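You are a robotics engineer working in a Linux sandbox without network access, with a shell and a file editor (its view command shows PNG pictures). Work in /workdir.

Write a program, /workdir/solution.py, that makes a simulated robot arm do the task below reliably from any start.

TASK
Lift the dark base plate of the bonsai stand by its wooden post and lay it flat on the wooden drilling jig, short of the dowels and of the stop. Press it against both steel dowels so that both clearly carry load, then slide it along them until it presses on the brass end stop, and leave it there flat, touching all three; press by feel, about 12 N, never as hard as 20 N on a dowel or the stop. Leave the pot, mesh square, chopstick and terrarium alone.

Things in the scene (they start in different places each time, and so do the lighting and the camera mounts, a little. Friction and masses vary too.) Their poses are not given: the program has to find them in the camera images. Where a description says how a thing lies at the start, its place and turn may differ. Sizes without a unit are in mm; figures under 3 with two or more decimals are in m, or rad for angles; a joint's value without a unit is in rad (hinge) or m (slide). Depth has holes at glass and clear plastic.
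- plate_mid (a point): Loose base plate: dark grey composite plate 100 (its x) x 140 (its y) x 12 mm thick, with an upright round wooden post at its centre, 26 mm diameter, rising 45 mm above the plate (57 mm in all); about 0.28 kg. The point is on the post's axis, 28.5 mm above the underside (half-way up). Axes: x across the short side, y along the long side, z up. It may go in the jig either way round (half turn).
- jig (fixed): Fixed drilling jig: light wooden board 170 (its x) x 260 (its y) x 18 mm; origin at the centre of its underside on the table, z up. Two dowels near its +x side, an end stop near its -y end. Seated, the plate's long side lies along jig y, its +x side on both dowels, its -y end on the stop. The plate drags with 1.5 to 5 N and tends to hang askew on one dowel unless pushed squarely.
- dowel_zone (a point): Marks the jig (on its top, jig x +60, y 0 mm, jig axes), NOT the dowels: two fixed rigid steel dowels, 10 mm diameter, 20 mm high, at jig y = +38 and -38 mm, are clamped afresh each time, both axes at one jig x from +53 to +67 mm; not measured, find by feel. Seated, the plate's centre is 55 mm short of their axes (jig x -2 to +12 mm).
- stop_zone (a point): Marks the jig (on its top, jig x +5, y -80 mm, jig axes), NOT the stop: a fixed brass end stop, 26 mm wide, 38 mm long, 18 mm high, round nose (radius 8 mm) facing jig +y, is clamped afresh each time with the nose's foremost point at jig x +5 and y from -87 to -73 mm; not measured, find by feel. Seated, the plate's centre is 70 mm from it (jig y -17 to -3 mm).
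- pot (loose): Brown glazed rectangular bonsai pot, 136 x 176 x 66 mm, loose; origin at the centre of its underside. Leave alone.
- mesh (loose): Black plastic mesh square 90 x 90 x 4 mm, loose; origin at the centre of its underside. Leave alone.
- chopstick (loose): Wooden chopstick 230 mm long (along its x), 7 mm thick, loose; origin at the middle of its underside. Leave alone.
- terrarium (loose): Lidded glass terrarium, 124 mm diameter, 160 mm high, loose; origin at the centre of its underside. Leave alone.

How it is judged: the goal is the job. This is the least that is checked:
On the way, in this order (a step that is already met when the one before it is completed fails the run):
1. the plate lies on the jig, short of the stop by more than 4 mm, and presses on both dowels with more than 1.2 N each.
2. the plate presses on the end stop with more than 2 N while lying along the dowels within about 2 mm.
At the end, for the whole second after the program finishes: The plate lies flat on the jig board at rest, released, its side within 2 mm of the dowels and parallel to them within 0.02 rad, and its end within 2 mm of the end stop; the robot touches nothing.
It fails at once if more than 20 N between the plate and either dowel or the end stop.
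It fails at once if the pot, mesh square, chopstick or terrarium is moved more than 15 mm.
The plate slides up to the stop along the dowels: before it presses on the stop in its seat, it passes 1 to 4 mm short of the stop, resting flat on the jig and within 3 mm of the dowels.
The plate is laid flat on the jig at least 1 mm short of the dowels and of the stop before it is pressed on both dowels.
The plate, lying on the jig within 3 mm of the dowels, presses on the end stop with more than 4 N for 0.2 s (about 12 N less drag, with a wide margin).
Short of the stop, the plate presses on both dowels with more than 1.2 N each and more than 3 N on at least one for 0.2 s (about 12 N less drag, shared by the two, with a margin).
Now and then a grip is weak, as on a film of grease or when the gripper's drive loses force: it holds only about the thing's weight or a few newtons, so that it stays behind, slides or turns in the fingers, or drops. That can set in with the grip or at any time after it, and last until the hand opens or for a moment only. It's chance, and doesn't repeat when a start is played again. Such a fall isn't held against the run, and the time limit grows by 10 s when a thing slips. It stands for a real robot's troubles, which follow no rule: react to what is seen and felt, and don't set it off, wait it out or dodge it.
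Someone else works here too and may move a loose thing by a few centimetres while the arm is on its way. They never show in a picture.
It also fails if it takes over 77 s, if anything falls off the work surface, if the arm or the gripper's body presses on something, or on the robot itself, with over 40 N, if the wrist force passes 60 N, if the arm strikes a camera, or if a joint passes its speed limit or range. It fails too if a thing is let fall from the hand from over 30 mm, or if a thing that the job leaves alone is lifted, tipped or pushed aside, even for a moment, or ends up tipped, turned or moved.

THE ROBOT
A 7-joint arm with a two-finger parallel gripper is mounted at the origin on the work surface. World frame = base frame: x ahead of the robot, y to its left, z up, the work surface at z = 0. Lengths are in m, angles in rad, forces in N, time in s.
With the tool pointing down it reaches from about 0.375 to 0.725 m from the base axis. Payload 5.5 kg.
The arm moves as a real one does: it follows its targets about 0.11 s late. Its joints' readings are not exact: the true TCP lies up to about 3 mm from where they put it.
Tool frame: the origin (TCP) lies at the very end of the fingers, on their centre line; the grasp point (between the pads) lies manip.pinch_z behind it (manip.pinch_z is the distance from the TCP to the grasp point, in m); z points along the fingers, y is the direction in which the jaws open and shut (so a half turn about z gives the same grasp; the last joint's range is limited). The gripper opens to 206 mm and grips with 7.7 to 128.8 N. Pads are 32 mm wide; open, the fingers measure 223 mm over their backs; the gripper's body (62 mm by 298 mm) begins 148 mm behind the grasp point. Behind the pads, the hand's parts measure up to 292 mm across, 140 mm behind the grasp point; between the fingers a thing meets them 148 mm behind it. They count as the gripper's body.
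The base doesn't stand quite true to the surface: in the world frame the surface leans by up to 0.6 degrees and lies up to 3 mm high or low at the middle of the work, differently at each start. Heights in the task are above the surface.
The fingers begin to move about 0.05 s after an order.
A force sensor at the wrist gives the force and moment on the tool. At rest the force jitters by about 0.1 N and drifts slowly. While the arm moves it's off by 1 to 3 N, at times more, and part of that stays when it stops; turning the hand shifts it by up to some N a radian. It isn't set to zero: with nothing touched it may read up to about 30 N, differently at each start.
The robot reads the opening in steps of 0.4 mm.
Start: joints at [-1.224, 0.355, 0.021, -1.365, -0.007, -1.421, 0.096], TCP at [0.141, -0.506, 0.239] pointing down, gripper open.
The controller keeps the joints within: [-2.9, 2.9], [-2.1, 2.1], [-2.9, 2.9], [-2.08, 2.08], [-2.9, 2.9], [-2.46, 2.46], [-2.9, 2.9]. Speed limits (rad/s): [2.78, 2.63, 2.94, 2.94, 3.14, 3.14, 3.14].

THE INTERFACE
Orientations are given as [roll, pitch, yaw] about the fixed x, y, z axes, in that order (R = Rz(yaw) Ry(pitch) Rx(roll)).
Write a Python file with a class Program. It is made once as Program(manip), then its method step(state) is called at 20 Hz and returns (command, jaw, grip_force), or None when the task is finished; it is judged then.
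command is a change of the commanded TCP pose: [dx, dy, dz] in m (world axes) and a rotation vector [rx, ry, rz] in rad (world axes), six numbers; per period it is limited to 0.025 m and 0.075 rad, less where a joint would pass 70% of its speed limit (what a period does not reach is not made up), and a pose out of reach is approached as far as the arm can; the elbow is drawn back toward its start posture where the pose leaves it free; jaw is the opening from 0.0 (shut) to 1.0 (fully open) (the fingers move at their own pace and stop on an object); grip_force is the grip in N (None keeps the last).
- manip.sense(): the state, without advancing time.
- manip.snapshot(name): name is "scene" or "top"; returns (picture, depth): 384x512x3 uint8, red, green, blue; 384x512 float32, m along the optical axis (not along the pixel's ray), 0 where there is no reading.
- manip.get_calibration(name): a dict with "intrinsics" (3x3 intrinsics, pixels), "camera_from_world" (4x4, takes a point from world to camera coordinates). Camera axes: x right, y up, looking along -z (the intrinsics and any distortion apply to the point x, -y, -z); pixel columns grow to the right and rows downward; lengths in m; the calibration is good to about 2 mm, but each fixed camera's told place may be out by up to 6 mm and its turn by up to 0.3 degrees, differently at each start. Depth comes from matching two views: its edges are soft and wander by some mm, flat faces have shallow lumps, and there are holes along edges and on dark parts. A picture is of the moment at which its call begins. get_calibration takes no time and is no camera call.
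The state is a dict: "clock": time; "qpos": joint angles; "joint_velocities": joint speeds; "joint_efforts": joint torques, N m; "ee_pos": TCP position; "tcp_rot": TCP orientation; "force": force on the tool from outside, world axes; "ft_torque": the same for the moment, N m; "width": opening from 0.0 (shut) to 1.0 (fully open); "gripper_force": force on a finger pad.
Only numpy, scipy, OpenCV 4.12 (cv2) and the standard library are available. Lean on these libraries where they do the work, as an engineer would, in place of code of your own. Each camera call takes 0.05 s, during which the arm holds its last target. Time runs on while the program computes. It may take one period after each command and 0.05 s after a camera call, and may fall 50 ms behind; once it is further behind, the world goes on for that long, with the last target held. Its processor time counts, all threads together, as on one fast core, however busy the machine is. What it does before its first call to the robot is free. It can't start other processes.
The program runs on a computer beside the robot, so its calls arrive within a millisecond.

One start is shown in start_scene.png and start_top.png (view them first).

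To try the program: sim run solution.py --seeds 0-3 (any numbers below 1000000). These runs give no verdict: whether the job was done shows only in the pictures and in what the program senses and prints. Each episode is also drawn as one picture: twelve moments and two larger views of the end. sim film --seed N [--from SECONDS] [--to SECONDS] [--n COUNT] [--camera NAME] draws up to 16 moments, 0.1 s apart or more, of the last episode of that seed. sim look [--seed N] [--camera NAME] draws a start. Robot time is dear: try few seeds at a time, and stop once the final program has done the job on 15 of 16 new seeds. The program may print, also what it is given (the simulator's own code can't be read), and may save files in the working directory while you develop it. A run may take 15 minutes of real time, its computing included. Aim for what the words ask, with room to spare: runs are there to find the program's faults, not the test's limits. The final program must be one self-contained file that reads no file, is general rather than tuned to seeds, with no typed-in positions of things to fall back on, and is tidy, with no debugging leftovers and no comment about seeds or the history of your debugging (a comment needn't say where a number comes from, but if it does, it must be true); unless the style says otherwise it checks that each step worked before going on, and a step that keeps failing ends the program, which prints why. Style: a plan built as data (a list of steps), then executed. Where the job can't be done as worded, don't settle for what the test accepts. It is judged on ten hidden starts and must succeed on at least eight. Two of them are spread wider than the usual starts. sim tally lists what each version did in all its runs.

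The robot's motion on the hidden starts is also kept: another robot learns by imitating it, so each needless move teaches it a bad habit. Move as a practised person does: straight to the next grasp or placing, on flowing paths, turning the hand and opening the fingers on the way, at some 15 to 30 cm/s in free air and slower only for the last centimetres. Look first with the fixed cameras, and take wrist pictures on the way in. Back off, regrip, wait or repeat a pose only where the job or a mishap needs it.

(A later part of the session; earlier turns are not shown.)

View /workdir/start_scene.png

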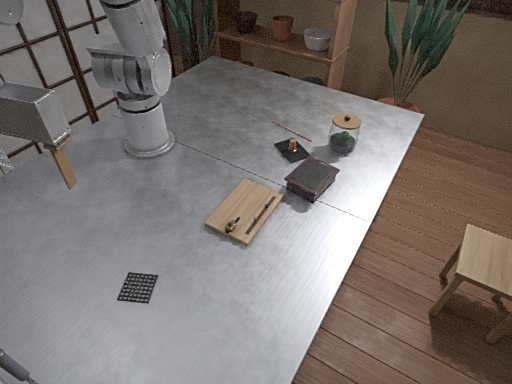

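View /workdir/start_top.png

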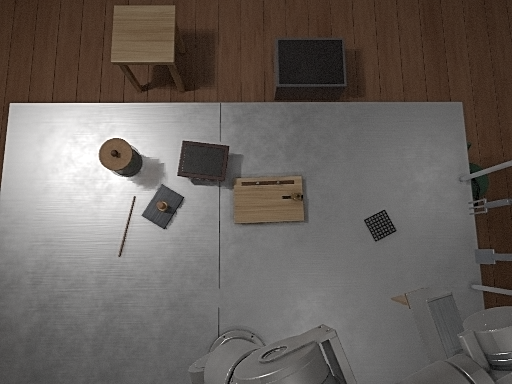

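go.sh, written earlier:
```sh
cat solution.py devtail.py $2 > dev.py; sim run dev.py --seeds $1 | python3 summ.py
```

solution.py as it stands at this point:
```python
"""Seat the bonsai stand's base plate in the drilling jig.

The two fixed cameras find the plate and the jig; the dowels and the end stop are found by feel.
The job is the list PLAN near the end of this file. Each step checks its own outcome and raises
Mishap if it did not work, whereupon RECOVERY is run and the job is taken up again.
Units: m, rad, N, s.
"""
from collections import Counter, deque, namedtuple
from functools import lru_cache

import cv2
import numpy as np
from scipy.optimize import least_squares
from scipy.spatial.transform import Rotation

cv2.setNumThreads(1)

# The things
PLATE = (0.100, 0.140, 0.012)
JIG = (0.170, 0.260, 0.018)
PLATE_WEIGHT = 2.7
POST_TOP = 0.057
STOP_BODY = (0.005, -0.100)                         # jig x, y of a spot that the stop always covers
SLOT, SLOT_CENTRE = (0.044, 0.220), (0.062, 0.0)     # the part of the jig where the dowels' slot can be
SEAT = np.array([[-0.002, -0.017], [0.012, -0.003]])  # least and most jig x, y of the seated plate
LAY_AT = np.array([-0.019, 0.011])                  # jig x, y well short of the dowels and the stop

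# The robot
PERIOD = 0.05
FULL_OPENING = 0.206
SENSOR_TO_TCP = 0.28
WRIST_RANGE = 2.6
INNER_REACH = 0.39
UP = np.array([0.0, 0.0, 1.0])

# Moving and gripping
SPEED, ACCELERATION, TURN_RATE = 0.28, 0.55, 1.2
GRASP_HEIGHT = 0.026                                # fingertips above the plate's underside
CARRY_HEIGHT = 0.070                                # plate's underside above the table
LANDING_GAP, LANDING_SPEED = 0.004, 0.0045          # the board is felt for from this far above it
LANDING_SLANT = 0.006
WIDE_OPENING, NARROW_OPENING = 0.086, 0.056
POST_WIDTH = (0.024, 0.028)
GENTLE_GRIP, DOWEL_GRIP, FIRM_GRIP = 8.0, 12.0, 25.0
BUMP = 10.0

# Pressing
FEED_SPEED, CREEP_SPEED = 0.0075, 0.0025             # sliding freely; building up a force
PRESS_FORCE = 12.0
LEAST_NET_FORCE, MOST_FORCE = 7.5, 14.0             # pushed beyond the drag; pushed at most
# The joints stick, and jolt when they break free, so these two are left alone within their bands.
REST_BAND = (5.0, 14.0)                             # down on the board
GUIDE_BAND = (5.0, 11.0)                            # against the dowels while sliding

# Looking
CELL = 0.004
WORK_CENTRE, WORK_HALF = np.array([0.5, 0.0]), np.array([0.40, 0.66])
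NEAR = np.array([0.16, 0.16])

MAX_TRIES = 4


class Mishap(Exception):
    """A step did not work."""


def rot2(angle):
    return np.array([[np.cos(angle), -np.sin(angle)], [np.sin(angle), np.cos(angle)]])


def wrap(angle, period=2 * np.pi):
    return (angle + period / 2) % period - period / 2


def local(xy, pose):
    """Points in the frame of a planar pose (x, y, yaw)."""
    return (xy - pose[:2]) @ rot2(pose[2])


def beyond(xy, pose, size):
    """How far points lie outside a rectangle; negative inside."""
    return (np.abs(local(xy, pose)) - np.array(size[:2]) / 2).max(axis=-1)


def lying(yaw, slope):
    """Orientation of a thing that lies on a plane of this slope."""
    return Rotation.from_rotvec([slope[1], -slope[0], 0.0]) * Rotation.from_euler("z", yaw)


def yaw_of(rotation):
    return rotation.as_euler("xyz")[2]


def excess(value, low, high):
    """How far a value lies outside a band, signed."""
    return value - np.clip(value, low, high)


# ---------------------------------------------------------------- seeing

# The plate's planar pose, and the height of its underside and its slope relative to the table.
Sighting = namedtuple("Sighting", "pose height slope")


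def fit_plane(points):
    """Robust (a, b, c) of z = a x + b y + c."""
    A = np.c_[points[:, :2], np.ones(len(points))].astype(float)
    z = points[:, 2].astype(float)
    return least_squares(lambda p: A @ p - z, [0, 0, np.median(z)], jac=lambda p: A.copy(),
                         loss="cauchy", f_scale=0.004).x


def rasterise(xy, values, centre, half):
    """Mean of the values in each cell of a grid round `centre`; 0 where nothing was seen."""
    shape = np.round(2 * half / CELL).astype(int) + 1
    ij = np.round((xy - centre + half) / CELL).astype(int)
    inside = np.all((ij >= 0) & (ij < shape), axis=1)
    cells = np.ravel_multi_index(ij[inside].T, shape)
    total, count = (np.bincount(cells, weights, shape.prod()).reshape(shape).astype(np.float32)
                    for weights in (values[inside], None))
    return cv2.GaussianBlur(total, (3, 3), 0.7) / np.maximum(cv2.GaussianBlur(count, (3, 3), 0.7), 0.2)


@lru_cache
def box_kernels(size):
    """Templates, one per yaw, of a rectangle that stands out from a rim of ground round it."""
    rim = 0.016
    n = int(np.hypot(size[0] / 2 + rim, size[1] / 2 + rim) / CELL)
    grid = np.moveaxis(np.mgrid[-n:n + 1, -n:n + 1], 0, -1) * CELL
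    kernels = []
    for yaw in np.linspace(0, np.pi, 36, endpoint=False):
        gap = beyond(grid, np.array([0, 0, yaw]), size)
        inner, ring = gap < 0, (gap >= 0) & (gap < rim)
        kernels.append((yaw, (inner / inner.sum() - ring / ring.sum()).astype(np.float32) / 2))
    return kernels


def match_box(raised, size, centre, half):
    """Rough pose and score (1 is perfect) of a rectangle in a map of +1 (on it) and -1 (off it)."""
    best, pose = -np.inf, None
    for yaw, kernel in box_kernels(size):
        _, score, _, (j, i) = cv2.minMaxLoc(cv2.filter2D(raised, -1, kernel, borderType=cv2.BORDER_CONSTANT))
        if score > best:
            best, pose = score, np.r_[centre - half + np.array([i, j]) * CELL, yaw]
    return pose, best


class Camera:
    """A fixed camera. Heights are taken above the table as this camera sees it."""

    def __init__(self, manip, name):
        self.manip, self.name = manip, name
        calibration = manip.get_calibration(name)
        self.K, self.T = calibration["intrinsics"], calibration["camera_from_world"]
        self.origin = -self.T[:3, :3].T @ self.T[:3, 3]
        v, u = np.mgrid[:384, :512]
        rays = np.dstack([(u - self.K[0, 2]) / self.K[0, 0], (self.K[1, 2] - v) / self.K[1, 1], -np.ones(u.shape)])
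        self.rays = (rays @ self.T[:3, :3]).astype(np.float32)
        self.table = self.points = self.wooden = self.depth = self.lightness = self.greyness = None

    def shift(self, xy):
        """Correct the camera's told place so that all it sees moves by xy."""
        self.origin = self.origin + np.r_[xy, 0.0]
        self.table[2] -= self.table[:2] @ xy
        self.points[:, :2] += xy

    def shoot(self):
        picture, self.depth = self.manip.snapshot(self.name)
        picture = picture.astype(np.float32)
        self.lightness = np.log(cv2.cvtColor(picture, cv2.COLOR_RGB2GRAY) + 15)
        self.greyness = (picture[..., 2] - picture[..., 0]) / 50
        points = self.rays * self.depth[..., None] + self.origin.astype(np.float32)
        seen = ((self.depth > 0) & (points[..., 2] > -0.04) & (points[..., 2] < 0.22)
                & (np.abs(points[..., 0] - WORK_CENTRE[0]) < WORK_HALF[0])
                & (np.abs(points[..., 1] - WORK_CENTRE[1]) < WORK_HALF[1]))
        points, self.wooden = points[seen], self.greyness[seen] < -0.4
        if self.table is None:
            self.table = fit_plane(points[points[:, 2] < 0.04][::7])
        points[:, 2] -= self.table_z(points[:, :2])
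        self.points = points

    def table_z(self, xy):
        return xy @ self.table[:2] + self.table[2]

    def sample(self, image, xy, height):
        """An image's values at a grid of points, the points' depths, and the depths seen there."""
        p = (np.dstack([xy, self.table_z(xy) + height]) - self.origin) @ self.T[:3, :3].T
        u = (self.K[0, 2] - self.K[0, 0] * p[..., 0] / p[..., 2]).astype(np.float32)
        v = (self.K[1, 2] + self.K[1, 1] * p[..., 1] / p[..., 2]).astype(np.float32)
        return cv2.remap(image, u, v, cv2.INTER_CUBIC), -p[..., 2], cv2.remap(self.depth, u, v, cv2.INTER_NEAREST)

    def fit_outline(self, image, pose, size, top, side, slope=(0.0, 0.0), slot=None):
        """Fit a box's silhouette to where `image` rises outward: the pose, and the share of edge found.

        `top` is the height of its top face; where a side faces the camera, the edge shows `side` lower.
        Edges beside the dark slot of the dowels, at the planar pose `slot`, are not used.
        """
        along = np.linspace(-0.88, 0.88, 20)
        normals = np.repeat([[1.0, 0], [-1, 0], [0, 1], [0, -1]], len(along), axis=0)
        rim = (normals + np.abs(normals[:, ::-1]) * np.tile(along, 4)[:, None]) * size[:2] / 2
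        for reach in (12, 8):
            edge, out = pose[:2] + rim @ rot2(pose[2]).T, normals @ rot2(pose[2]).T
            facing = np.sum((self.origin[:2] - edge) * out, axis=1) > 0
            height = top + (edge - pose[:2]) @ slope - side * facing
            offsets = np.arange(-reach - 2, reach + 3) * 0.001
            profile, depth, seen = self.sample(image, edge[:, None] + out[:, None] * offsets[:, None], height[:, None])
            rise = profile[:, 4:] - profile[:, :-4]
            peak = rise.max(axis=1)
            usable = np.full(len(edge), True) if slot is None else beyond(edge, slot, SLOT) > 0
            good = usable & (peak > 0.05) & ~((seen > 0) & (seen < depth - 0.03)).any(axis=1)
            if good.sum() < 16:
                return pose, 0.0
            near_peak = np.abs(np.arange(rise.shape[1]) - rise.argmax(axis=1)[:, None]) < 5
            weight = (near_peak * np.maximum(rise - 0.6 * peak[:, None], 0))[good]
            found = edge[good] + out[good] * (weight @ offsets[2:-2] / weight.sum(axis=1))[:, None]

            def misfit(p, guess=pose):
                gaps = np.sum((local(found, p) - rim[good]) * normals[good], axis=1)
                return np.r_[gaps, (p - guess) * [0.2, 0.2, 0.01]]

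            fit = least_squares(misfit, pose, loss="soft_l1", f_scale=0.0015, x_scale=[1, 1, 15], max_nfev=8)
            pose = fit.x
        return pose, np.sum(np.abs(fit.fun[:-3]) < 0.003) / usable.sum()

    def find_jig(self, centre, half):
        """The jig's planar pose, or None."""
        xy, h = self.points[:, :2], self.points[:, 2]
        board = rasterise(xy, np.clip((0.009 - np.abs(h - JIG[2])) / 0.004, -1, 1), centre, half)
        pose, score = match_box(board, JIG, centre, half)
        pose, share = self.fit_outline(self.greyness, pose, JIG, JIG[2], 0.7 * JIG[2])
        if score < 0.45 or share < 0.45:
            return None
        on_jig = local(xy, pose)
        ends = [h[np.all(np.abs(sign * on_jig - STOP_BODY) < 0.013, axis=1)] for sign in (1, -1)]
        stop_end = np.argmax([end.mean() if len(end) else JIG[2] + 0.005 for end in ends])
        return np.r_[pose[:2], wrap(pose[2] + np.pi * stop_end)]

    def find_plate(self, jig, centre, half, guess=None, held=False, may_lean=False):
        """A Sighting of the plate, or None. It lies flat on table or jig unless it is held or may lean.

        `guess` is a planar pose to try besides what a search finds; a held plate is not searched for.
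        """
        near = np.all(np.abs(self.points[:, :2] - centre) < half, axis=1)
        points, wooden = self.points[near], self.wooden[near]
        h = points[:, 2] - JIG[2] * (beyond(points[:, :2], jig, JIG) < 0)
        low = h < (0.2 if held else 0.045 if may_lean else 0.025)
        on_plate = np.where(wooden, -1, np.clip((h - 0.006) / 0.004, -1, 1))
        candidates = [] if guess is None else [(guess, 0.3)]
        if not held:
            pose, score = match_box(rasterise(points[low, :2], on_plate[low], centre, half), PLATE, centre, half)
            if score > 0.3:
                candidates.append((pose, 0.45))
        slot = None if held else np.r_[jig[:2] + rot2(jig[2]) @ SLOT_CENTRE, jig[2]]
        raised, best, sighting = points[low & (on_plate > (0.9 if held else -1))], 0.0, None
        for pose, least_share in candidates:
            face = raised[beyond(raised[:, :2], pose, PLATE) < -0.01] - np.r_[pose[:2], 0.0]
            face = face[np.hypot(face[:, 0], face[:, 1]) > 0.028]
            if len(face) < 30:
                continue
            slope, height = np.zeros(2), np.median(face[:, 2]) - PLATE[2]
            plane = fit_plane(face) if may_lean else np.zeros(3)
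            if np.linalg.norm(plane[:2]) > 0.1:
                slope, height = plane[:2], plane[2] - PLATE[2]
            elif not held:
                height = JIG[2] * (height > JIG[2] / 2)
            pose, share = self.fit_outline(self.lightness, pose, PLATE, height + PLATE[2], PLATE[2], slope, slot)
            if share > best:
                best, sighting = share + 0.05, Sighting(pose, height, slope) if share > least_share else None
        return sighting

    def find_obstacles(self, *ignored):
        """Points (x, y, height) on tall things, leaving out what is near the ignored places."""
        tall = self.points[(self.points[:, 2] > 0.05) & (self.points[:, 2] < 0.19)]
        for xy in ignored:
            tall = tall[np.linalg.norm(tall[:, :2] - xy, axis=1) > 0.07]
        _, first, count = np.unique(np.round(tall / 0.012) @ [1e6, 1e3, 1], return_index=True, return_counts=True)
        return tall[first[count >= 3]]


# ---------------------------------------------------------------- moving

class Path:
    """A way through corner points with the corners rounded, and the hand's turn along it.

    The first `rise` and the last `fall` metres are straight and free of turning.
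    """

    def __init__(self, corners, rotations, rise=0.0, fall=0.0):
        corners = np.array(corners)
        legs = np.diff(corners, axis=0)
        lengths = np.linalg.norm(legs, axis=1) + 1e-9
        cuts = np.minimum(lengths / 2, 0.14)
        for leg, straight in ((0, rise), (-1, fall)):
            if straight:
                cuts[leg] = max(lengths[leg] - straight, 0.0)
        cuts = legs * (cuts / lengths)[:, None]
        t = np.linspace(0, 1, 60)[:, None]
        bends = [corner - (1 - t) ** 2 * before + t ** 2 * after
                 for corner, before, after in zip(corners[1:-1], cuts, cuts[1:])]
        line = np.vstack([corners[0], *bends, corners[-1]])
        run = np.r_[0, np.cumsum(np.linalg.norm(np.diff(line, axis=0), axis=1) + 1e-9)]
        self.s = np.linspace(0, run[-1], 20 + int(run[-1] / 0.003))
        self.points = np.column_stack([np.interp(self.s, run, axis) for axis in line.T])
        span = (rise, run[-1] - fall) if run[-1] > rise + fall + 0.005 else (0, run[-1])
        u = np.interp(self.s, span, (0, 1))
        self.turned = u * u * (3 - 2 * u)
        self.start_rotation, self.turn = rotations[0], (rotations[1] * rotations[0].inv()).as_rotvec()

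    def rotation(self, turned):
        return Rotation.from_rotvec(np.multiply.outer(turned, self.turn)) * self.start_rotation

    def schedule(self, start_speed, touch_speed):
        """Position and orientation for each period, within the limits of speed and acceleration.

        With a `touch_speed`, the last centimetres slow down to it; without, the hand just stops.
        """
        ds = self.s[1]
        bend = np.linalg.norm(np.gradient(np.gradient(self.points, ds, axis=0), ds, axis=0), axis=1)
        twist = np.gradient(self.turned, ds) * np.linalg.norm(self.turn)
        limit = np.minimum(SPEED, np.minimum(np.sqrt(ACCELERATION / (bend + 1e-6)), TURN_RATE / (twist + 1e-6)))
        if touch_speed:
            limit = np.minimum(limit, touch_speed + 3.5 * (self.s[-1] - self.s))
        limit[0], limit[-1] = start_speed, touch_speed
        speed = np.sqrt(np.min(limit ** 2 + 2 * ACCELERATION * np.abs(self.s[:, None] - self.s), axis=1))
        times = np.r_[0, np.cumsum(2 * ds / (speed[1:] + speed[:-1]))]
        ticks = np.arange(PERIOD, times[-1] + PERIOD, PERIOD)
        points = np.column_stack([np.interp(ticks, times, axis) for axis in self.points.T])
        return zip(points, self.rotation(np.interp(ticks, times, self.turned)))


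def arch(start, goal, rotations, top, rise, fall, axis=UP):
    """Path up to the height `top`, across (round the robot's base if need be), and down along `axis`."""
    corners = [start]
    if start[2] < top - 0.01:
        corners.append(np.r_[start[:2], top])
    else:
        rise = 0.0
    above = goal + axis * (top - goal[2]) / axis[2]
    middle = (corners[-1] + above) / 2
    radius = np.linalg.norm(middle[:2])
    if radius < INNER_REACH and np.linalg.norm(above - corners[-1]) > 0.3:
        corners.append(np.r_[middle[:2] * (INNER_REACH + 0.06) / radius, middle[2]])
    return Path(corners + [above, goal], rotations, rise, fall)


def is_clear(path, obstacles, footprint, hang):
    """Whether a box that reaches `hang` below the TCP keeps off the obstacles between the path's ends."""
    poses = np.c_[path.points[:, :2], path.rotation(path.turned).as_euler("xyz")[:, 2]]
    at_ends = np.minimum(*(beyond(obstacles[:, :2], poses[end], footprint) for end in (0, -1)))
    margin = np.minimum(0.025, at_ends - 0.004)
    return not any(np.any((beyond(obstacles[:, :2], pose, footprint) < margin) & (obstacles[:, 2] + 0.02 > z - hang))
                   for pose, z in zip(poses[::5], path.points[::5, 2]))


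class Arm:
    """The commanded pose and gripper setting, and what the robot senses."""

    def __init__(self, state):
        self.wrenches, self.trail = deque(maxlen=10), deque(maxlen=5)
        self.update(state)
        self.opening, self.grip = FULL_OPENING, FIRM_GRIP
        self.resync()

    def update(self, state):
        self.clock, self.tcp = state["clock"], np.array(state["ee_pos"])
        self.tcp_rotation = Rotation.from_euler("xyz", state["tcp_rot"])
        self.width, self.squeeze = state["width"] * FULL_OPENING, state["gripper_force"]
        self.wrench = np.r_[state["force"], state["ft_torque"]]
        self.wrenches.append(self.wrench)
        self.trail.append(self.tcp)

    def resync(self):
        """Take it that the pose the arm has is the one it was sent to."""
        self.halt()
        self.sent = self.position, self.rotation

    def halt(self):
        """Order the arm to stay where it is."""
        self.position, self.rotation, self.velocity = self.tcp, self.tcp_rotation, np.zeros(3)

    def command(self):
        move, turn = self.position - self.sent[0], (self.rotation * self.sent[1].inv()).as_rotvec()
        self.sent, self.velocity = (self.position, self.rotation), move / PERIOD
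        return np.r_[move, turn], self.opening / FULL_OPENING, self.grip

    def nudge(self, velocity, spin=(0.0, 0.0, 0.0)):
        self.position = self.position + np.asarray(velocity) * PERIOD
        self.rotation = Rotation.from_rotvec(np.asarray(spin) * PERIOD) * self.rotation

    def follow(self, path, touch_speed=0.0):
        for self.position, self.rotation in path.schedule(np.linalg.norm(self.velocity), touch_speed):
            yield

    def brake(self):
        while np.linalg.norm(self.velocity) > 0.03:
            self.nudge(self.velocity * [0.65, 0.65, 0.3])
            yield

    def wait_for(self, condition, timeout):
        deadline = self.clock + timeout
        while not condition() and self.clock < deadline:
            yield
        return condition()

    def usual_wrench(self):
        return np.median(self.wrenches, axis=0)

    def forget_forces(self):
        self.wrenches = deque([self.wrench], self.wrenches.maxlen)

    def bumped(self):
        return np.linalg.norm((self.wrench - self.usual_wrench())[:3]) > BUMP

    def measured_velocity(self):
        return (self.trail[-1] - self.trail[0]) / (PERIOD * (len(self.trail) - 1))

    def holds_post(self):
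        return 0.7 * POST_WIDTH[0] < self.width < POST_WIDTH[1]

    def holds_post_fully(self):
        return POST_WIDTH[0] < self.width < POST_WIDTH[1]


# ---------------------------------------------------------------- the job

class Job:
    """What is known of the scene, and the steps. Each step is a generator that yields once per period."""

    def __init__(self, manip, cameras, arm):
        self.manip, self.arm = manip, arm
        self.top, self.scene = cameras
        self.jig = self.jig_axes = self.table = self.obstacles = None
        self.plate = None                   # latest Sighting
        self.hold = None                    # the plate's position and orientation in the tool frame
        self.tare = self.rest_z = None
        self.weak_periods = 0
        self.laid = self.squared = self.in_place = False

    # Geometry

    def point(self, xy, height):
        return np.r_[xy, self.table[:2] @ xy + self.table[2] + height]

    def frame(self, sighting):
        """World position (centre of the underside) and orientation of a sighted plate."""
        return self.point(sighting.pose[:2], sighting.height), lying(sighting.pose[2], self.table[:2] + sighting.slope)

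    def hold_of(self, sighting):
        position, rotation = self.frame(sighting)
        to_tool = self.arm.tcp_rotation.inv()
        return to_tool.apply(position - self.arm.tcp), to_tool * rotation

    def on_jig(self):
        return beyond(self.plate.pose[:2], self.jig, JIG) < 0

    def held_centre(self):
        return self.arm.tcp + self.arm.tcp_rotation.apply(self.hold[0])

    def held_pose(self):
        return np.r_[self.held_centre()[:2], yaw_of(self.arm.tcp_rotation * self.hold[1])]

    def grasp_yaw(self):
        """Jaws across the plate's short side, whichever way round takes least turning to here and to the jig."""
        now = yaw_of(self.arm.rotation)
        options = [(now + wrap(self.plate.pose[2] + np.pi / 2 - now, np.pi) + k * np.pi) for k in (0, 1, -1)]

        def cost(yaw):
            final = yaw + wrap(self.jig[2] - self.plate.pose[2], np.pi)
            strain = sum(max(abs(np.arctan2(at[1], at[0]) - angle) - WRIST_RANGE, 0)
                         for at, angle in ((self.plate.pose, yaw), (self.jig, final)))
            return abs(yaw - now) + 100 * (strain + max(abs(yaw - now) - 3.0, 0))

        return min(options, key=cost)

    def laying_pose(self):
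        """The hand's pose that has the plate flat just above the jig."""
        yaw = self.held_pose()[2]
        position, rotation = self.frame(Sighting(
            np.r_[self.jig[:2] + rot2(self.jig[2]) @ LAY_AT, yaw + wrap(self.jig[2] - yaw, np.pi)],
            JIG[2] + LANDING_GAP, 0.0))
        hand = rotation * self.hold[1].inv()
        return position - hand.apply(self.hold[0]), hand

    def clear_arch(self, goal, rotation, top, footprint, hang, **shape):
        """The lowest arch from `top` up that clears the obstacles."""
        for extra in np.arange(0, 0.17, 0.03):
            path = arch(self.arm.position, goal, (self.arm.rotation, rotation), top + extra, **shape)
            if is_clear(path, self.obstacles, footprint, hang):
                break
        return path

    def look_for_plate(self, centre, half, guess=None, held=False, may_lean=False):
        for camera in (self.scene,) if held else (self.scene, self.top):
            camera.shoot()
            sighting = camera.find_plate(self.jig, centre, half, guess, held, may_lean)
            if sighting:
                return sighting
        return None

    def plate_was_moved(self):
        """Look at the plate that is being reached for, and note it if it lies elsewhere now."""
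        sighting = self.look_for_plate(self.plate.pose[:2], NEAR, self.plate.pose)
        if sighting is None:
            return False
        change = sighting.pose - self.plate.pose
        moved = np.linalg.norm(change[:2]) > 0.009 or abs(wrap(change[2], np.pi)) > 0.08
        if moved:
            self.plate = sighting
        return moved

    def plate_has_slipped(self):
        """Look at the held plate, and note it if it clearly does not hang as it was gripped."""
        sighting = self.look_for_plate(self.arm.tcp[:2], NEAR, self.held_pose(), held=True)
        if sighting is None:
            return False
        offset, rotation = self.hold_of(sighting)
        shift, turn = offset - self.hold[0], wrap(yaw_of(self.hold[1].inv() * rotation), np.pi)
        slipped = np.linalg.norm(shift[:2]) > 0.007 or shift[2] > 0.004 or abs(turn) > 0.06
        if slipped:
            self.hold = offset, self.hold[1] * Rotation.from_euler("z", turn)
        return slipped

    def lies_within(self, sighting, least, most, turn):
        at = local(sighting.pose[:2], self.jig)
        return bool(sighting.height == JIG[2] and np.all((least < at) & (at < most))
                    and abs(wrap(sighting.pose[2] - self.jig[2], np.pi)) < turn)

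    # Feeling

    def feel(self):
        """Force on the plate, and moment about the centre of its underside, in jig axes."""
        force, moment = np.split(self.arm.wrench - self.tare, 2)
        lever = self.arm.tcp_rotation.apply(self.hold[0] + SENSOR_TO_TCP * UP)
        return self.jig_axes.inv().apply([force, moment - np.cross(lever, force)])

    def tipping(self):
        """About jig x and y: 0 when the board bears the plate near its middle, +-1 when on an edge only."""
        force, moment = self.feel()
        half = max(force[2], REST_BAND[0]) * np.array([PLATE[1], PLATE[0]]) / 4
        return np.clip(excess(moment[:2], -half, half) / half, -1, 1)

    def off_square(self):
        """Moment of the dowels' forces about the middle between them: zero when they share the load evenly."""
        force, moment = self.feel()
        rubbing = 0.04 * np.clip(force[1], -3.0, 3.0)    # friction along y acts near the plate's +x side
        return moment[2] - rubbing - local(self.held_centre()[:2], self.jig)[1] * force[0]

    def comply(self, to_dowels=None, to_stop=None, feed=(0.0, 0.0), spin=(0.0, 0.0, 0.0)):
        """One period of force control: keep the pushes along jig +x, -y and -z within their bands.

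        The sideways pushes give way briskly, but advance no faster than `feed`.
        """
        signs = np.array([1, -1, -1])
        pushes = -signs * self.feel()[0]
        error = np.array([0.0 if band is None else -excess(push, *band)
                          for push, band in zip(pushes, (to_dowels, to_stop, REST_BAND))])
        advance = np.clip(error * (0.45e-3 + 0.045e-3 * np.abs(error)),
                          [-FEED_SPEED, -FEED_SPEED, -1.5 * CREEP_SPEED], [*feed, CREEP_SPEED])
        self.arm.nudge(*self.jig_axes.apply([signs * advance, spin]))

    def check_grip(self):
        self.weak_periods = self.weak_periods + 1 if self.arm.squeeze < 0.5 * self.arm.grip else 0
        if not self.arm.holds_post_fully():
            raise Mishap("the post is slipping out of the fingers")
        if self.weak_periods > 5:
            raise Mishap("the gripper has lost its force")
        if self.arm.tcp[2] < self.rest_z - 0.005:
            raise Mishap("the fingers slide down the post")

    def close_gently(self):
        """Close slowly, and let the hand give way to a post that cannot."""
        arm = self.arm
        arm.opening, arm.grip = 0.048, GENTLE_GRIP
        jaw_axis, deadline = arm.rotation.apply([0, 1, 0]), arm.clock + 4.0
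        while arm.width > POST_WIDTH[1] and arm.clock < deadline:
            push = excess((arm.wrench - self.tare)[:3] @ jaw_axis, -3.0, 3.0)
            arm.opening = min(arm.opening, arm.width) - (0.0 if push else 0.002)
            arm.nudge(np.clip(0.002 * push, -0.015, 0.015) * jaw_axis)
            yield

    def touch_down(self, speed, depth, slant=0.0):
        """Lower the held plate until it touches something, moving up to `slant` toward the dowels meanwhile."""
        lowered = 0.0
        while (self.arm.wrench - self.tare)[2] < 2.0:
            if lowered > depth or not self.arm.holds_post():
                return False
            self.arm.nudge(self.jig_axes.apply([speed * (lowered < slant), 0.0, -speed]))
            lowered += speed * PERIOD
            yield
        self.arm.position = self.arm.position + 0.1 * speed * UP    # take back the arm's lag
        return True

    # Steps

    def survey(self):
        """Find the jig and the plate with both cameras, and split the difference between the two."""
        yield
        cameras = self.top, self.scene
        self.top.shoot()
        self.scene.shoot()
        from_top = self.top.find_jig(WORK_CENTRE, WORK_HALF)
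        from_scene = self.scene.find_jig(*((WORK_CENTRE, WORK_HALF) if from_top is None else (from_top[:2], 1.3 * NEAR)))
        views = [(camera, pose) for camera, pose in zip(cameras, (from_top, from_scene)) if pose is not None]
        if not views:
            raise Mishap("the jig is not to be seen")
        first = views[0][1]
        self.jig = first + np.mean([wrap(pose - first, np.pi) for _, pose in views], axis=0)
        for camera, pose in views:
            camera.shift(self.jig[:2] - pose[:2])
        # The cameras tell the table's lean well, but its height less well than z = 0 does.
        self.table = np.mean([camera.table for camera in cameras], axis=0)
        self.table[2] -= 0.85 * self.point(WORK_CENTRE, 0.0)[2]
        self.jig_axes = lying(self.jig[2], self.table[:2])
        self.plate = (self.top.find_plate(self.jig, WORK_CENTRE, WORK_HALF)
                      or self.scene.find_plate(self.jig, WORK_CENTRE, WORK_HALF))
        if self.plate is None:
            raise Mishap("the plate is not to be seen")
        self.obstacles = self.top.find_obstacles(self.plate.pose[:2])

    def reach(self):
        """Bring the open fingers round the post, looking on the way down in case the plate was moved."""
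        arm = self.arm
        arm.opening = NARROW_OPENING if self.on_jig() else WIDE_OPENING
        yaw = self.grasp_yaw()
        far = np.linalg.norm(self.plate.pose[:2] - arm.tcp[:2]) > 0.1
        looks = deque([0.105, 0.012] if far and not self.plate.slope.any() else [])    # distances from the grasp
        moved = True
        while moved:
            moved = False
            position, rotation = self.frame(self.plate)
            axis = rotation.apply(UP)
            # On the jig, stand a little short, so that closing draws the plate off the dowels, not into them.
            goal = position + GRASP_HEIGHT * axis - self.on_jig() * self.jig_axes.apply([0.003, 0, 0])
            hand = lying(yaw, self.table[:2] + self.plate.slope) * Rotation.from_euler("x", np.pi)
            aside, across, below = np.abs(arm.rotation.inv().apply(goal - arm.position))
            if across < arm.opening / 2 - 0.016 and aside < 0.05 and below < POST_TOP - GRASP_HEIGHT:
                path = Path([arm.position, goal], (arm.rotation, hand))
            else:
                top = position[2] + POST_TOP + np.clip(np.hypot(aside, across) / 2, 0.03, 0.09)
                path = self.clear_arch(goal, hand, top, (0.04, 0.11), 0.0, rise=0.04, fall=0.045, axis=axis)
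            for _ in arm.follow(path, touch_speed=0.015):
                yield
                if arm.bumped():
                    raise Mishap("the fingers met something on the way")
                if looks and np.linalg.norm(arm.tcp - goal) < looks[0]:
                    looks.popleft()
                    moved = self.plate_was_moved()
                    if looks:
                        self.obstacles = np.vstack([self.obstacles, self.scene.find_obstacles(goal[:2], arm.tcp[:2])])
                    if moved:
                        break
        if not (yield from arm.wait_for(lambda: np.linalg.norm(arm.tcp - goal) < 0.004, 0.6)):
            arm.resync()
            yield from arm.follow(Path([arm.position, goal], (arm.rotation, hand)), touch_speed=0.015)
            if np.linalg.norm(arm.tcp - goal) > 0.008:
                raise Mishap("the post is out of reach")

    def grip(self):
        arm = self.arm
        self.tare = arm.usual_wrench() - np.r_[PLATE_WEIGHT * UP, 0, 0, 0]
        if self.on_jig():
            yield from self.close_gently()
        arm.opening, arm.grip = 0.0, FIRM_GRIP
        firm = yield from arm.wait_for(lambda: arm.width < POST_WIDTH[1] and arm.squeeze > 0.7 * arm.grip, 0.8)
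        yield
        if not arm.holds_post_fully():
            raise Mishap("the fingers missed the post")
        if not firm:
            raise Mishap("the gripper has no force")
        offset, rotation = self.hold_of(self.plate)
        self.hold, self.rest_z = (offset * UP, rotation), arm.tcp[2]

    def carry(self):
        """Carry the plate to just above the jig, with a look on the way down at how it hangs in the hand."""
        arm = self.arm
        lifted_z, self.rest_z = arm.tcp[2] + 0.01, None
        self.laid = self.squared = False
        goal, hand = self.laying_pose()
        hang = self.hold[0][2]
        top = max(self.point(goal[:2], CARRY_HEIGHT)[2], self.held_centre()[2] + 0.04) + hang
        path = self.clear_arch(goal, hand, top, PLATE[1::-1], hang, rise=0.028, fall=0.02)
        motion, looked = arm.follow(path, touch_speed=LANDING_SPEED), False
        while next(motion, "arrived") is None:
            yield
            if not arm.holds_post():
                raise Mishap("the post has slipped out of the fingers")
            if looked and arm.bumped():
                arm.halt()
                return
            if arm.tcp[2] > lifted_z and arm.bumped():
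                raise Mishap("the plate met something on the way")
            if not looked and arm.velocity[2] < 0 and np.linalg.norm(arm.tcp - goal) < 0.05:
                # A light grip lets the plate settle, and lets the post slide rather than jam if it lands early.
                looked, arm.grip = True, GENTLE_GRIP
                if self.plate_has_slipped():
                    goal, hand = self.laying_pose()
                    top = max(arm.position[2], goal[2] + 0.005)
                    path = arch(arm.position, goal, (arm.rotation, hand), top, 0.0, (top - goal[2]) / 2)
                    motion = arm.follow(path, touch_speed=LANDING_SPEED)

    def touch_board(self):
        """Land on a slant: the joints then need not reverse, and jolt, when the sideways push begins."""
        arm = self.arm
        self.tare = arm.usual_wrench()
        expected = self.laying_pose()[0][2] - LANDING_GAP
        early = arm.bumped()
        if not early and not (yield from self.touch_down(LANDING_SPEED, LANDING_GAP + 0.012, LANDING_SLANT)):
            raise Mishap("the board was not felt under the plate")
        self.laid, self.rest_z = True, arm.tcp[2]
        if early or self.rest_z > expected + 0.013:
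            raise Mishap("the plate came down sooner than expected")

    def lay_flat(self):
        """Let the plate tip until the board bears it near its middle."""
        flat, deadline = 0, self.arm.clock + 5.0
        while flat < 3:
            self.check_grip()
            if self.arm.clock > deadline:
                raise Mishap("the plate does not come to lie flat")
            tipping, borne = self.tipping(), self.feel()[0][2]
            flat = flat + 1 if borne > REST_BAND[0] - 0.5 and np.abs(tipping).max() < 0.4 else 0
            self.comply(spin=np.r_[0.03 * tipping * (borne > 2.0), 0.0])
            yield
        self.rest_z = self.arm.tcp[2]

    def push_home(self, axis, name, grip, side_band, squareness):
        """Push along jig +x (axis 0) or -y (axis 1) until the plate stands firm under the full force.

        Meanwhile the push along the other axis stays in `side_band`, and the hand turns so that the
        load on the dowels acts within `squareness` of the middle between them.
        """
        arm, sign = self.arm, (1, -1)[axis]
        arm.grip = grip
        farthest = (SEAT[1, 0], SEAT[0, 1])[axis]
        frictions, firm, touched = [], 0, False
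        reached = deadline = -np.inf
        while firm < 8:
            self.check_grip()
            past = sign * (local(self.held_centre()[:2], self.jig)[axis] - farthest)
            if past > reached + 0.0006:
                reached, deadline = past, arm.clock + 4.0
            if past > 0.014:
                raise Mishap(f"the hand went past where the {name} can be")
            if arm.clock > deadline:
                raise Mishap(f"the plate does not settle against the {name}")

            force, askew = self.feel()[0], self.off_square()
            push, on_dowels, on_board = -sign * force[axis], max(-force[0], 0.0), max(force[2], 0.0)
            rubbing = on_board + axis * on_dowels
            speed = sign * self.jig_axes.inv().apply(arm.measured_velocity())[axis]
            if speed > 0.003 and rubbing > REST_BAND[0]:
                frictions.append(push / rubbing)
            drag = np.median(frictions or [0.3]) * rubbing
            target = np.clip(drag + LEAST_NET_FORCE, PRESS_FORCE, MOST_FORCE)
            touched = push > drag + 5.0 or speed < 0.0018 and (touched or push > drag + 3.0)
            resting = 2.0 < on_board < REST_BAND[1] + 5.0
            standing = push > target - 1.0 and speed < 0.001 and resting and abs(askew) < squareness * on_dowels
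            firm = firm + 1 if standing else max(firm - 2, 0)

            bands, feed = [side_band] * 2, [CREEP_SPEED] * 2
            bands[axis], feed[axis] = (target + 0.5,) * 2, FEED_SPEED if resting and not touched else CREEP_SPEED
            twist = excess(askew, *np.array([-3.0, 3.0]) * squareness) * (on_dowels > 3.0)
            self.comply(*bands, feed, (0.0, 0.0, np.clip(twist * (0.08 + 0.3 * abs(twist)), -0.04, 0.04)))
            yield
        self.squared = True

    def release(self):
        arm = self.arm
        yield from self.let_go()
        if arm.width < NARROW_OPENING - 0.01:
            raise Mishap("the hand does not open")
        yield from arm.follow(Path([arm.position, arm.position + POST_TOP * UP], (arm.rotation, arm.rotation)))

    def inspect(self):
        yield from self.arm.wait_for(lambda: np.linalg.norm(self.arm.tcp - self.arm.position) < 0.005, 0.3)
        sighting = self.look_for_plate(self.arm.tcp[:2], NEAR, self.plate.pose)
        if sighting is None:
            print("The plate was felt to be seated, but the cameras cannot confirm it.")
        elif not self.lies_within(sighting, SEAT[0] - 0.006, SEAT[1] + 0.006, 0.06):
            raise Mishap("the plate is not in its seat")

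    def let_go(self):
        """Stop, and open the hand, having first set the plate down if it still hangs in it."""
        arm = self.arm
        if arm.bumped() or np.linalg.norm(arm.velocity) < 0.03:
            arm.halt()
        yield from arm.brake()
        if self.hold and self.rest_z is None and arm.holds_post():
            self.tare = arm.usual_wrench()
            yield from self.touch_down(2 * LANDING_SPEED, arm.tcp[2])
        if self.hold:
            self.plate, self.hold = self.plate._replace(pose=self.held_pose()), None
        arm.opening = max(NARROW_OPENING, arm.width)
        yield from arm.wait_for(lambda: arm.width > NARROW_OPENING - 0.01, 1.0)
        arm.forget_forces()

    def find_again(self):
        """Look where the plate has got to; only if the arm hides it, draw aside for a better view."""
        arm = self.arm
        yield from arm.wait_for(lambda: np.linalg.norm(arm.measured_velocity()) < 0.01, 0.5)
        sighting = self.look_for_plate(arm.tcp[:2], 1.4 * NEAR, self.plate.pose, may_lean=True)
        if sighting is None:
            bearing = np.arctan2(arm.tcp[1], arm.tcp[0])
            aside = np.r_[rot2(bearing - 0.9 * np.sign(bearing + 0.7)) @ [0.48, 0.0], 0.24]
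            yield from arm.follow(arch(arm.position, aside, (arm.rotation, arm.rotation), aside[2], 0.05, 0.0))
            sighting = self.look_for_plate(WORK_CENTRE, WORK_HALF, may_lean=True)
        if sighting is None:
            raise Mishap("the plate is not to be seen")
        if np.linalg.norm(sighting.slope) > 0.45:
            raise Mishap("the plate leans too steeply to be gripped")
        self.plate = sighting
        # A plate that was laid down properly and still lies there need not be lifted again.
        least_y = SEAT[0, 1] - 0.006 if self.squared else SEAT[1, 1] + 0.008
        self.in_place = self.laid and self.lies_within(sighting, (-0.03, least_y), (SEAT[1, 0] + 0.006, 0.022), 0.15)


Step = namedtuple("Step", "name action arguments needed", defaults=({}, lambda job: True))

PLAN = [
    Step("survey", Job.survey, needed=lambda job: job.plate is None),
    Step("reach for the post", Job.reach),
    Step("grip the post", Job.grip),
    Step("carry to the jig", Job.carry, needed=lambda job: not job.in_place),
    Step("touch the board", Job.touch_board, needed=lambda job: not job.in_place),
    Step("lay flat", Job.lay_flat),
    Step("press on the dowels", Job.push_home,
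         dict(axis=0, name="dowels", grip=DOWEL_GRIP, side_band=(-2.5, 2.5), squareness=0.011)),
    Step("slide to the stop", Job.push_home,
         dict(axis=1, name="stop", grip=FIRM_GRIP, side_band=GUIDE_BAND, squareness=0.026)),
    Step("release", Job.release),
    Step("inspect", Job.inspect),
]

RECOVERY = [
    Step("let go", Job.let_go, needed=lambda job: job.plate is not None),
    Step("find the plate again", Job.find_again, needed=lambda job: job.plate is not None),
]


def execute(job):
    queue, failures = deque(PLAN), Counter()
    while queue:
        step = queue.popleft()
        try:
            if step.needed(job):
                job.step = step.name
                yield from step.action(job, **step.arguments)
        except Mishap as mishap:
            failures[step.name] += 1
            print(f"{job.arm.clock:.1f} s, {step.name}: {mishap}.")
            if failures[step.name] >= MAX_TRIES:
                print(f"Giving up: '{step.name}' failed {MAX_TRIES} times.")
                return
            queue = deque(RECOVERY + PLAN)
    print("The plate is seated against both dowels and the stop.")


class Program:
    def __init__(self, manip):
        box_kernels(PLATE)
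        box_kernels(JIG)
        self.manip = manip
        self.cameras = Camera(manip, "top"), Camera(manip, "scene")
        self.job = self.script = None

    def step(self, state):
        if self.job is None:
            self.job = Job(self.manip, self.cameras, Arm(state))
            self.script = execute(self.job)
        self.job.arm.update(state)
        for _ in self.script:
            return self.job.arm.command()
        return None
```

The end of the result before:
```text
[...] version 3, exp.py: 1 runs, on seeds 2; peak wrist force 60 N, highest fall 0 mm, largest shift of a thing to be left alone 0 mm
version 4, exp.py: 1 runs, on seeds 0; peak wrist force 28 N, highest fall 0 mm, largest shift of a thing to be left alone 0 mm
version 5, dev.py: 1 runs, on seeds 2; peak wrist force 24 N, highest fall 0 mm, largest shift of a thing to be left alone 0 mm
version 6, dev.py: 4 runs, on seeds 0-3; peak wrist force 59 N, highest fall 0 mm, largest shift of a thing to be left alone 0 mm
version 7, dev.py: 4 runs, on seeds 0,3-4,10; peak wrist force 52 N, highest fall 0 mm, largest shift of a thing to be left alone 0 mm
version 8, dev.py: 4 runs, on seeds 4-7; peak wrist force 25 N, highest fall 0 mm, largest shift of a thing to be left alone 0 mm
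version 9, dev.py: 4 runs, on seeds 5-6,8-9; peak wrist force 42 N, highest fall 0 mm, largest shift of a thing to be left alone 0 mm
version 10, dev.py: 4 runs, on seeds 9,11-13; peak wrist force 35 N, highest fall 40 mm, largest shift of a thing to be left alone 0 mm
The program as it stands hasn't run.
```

```bash
cd /workdir && cp solution.py sol_v10.py && cat > e.py <<'EOF'
s=open('solution.py').read()
def rep(a,b):
    global s
    assert s.count(a)==1,(s.count(a),a)
    s=s.replace(a,b)
rep('''LAY_AT = np.array([-0.019, 0.011]) ''','''LAY_AT = np.array([-0.022, 0.011]) ''')
rep('''LANDING_SLANT = 0.006
''','''LANDING_SLANT, LANDING_RUN = 1.5, 0.009             # sideways per downward travel; sideways at most
''')
rep('''GENTLE_GRIP, DOWEL_GRIP, FIRM_GRIP = 8.0, 12.0, 25.0
''','''GENTLE_GRIP, FIRM_GRIP = 8.0, 25.0
PRESSING_GRIP = 10.0                                # gives way before a dowel or the stop is overloaded
''')
rep('''FEED_SPEED, CREEP_SPEED = 0.0075, 0.0025             # sliding freely; building up a force
''','''FEED_SPEED = 0.0075                                 # sliding where nothing can be met yet
FEEL_SPEED = (0.0065, 0.005)                        # sliding where the dowels can be, where the stop can be
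CREEP_SPEED = 0.0025                                # building up a force
''')
rep('''REST_BAND = (5.0, 14.0) ''','''REST_BAND = (7.0, 14.0) ''')
rep('''GUIDE_BAND = (5.0, 11.0) ''','''GUIDE_BAND = (6.0, 13.5) ''')
rep('''[-FEED_SPEED, -FEED_SPEED, -1.5 * CREEP_SPEED]''','''[-FEED_SPEED, -FEED_SPEED, -CREEP_SPEED]''')
rep('''        advance = np.clip(error * (0.45e-3 + 0.045e-3 * np.abs(error)),
''','''        if min(error[:2]) < -1.0:
            error[2] = max(error[2], 0.0)    # easing off the board now would add its drag to the excess
        advance = np.clip(error * (0.45e-3 + 0.045e-3 * np.abs(error)),
''')
rep('''    def touch_down(self, speed, depth, slant=0.0):
        """Lower the held plate until it touches something, moving up to `slant` toward the dowels meanwhile."""
''','''    def touch_down(self, speed, depth, slant=0.0):
        """Lower the held plate until it touches something, on a slant toward the dowels if one is given."""
''')
rep('''[speed * (lowered < slant), 0.0, -speed]''','''[slant * speed * (slant * lowered < LANDING_RUN), 0.0, -speed]''')
rep('''    def push_home(self, axis, name, grip, side_band, squareness):''','''    def push_home(self, axis, name, side_band, squareness):''')
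rep('''        arm.grip = grip
        farthest = (SEAT[1, 0], SEAT[0, 1])[axis]
''','''        arm.grip = PRESSING_GRIP + 2.0 * self.pushes[name]    # firmer if it has to be done again
        self.pushes[name] += 1
        farthest, play = (SEAT[1, 0], SEAT[0, 1])[axis], SEAT[1, axis] - SEAT[0, axis]
''')
rep('''        self.weak_periods = 0
''','''        self.weak_periods, self.pushes = 0, Counter()
''')
rep('''            resting = 2.0 < on_board < REST_BAND[1] + 5.0
''','''            resting = on_board > 2.0
''')
rep('''            bands[axis], feed[axis] = (target + 0.5,) * 2, FEED_SPEED if resting and not touched else CREEP_SPEED
''','''            bands[axis] = (target + 0.5,) * 2
            if resting and not touched:
                feed[axis] = FEED_SPEED if past < -play - 0.007 else FEEL_SPEED[axis]
''')
rep('''name="dowels", grip=DOWEL_GRIP, ''','''name="dowels", ''')
rep('''name="stop", grip=FIRM_GRIP, ''','''name="stop", ''')
rep('''        sighting = self.look_for_plate(arm.tcp[:2], 1.4 * NEAR, self.plate.pose, may_lean=True)
''','''        guess = self.plate.pose if self.laid else None
        sighting = self.look_for_plate(arm.tcp[:2], 1.4 * NEAR, guess, may_lean=True)
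''')
open('solution.py','w').write(s)
EOF
python3 e.py && cat summ.py && sh go.sh 9,10,13
```

```text
from pl import *
import re,itertools
np.set_printoptions(formatter={'float':lambda x:'%.1f'%x})
for line in sys.stdin:
    print(line.rstrip()) if 'drawn' not in line else None
    m=re.match(r'\s+log (\d+)',line)
    if not m: continue
    d=load(m[1])
    for tag,g in itertools.groupby(d,key=lambda l:l['tag']):
        g=list(g);x='      | %-6s %.1f-%.1f'%(tag[:6],g[0]['clock'],g[-1]['clock'])
        g=[l for l in g if 'feel' in l]
        if g and tag[:3] in('tou','lay','pre','sli'):
            F=np.array([l['feel'][0]*[-1,1,1] for l in g]);T=g[-1]['tilt']
            x+=' Fmax %s Fend %s Mend %s sq %.0f air %.2f at %s tilt %s'%(F.max(0),F[-4:].mean(0),np.mean([l['feel'][1] for l in g[-4:]],0)*100,np.mean([l['sq'] for l in g[-6:]])/F[-6:,0].mean()*1e3,(F[:,2]<1.5).mean(),g[-1]['at']*1e3,np.array([-T[1,2],T[0,2],np.arctan(T[1,0]/T[0,0])])*1e3)
            print(x)
seed 9: ran (38.85 s, 0.25 s of it while the program computed)
  peaks (forces smoothed over 0.04 s; joint_speed as a share of its limit): {'wrist_N': 30.17, 'joint_speed': 0.19}; upsets: ['plate was moved 22 mm at 3.6 s']
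  printed:
    log 85924326
      | touch  8.7-9.8 Fmax [0.4 0.3 1.3] Fend [0.1 -0.1 0.4] Mend [5.2 -0.1 -0.2] sq 133 air 1.00 at [-15.4 10.5] tilt [-1.1 -0.4 -0.0]
      | lay fl 9.8-10.1 Fmax [2.8 1.3 12.6] Fend [1.7 0.7 8.2] Mend [0.8 12.7 0.5] sq -1 air 0.00 at [-13.3 10.1] tilt [-1.9 -1.9 -0.1]
      | press  10.2-13.8 Fmax [11.6 2.2 18.6] Fend [11.6 1.3 14.4] Mend [11.8 -22.4 -2.7] sq 3 air 0.00 at [2.9 10.0] tilt [-1.4 3.0 -0.7]
      | slide  13.8-36.6 Fmax [17.1 15.5 25.4] Fend [14.9 13.3 13.3] Mend [40.5 -82.5 6.0] sq -25 air 0.00 at [-4.6 -20.9] tilt [5.4 9.2 -715.6]
      0.05 look top sc 0.69 sh [1.0] h 0.0000 sl [0. 0.] injig [-0.0792  0.4647] 0.747
      4.00 look scene sc 0.57 sh [0.53, 0.65] h 0.0000 sl [0. 0.] injig [-0.0993  0.4566] 0.747
      4.80 look scene sc 0.53 sh [0.56, 0.55] h 0.0000 sl [0. 0.] injig [-0.0995  0.457 ] 0.744
      7.70 look scene sc 0.00 sh [0.47] h 0.0660 sl [0. 0.] injig [-0.0237  0.0349] 0.024 dhold [-0.0051 -0.0029  0.0002] 0.026
      37.50 look scene sc 0.67 sh [0.27, 0.72] h 0.0180 sl [0. 0.] injig [ 0.0096 -0.0112] -0.002
    The plate is seated against both dowels and the stop.
seed 10: ran (20.87 s, 0.27 s of it while the program computed)
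  peaks (forces smoothed over 0.04 s; joint_speed as a share of its limit): {'wrist_N': 22.0, 'joint_speed': 0.3}
  printed:
    log 85887020
      | touch  9.3-10.0 Fmax [0.6 0.5 0.6] Fend [0.2 0.1 0.4] Mend [-3.5 -8.3 0.1] sq -9 air 1.00 at [-17.9 10.7] tilt [1.0 0.2 0.0]
      | lay fl 10.0-10.5 Fmax [3.5 1.3 14.2] Fend [-0.5 0.4 8.2] Mend [-7.7 11.9 1.1] sq 4 air 0.00 at [-16.2 10.5] tilt [0.7 -1.1 -0.0]
      | press  10.5-14.4 Fmax [11.9 2.1 16.8] Fend [11.7 1.5 14.2] Mend [-13.1 -15.9 -9.0] sq -4 air 0.00 at [3.2 9.8] tilt [-0.0 -0.7 1.1]
      | slide  14.4-18.6 Fmax [15.5 14.2 17.8] Fend [12.9 13.9 14.1] Mend [-33.6 -11.8 -10.6] sq -21 air 0.00 at [3.3 -3.9] tilt [4.4 0.9 -24.3]
      0.05 look top sc 0.68 sh [0.78] h 0.0000 sl [0. 0.] injig [-0.0769  0.6032] -0.587
      4.07 look scene sc 0.57 sh [0.84, 0.84] h 0.0000 sl [0. 0.] injig [-0.0789  0.6055] -0.579
      4.82 look scene sc 0.50 sh [0.78, 0.76] h 0.0000 sl [0. 0.] injig [-0.0792  0.6064] -0.563
      8.27 look scene sc 0.00 sh [0.51] h 0.0614 sl [0. 0.] injig [-0.0224  0.0316] -0.017 dhold [0.001  0.0007 0.0018] -0.011
      19.52 look scene sc 0.68 sh [0.69, 0.69] h 0.0180 sl [0. 0.] injig [ 0.0079 -0.0051] -0.012
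    The plate is seated against both dowels and the stop.
seed 13: ran (17.85 s, 0.25 s of it while the program computed)
  peaks (forces smoothed over 0.04 s; joint_speed as a share of its limit): {'wrist_N': 22.1, 'joint_speed': 0.36}; upsets: ['plate was moved 32 mm at 2.5 s']
  printed:
    log 85927306
      | touch  7.2-7.2 Fmax [0.0 0.4 0.8] Fend [-0.2 0.2 0.4] Mend [-2.0 4.0 0.0] sq 54 air 1.00 at [-21.7 10.0] tilt [-1.8 -0.1 0.3]
      | lay fl 7.3-7.5 Fmax [-0.7 1.2 19.3] Fend [-2.2 0.7 13.6] Mend [-3.1 7.2 -0.0] sq 24 air 0.00 at [-22.1 10.2] tilt [-2.0 1.2 0.8]
      | press  7.5-11.2 Fmax [11.8 1.2 17.7] Fend [11.7 1.1 14.3] Mend [-7.6 -14.6 -4.1] sq 3 air 0.00 at [-4.5 10.1] tilt [-1.7 2.9 0.2]
      | slide  11.2-15.6 Fmax [13.7 13.6 15.2] Fend [13.4 13.3 14.2] Mend [-34.5 -7.7 -6.6] sq -18 air 0.00 at [-4.5 -4.6] tilt [2.3 4.2 -18.8]
      0.05 look top sc 0.73 sh [0.93] h 0.0000 sl [0. 0.] injig [-0.1843  0.2026] -0.418
      3.20 look scene sc 0.56 sh [0.44, 0.84] h 0.0000 sl [0. 0.] injig [-0.1968  0.1734] -0.407
      4.00 look scene sc 0.51 sh [0.78, 0.8] h 0.0000 sl [0. 0.] injig [-0.1971  0.1741] -0.405
      6.15 look scene sc 0.00 sh [0.56] h 0.0659 sl [0. 0.] injig [-0.0324  0.029 ] -0.010 dhold [-0.001  -0.003  -0.0017] 0.014
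      16.50 look scene sc 0.68 sh [0.68, 0.7] h 0.0180 sl [0. 0.] injig [ 0.0011 -0.0035] -0.019
    The plate is seated against both dowels and the stop.
3 run
```

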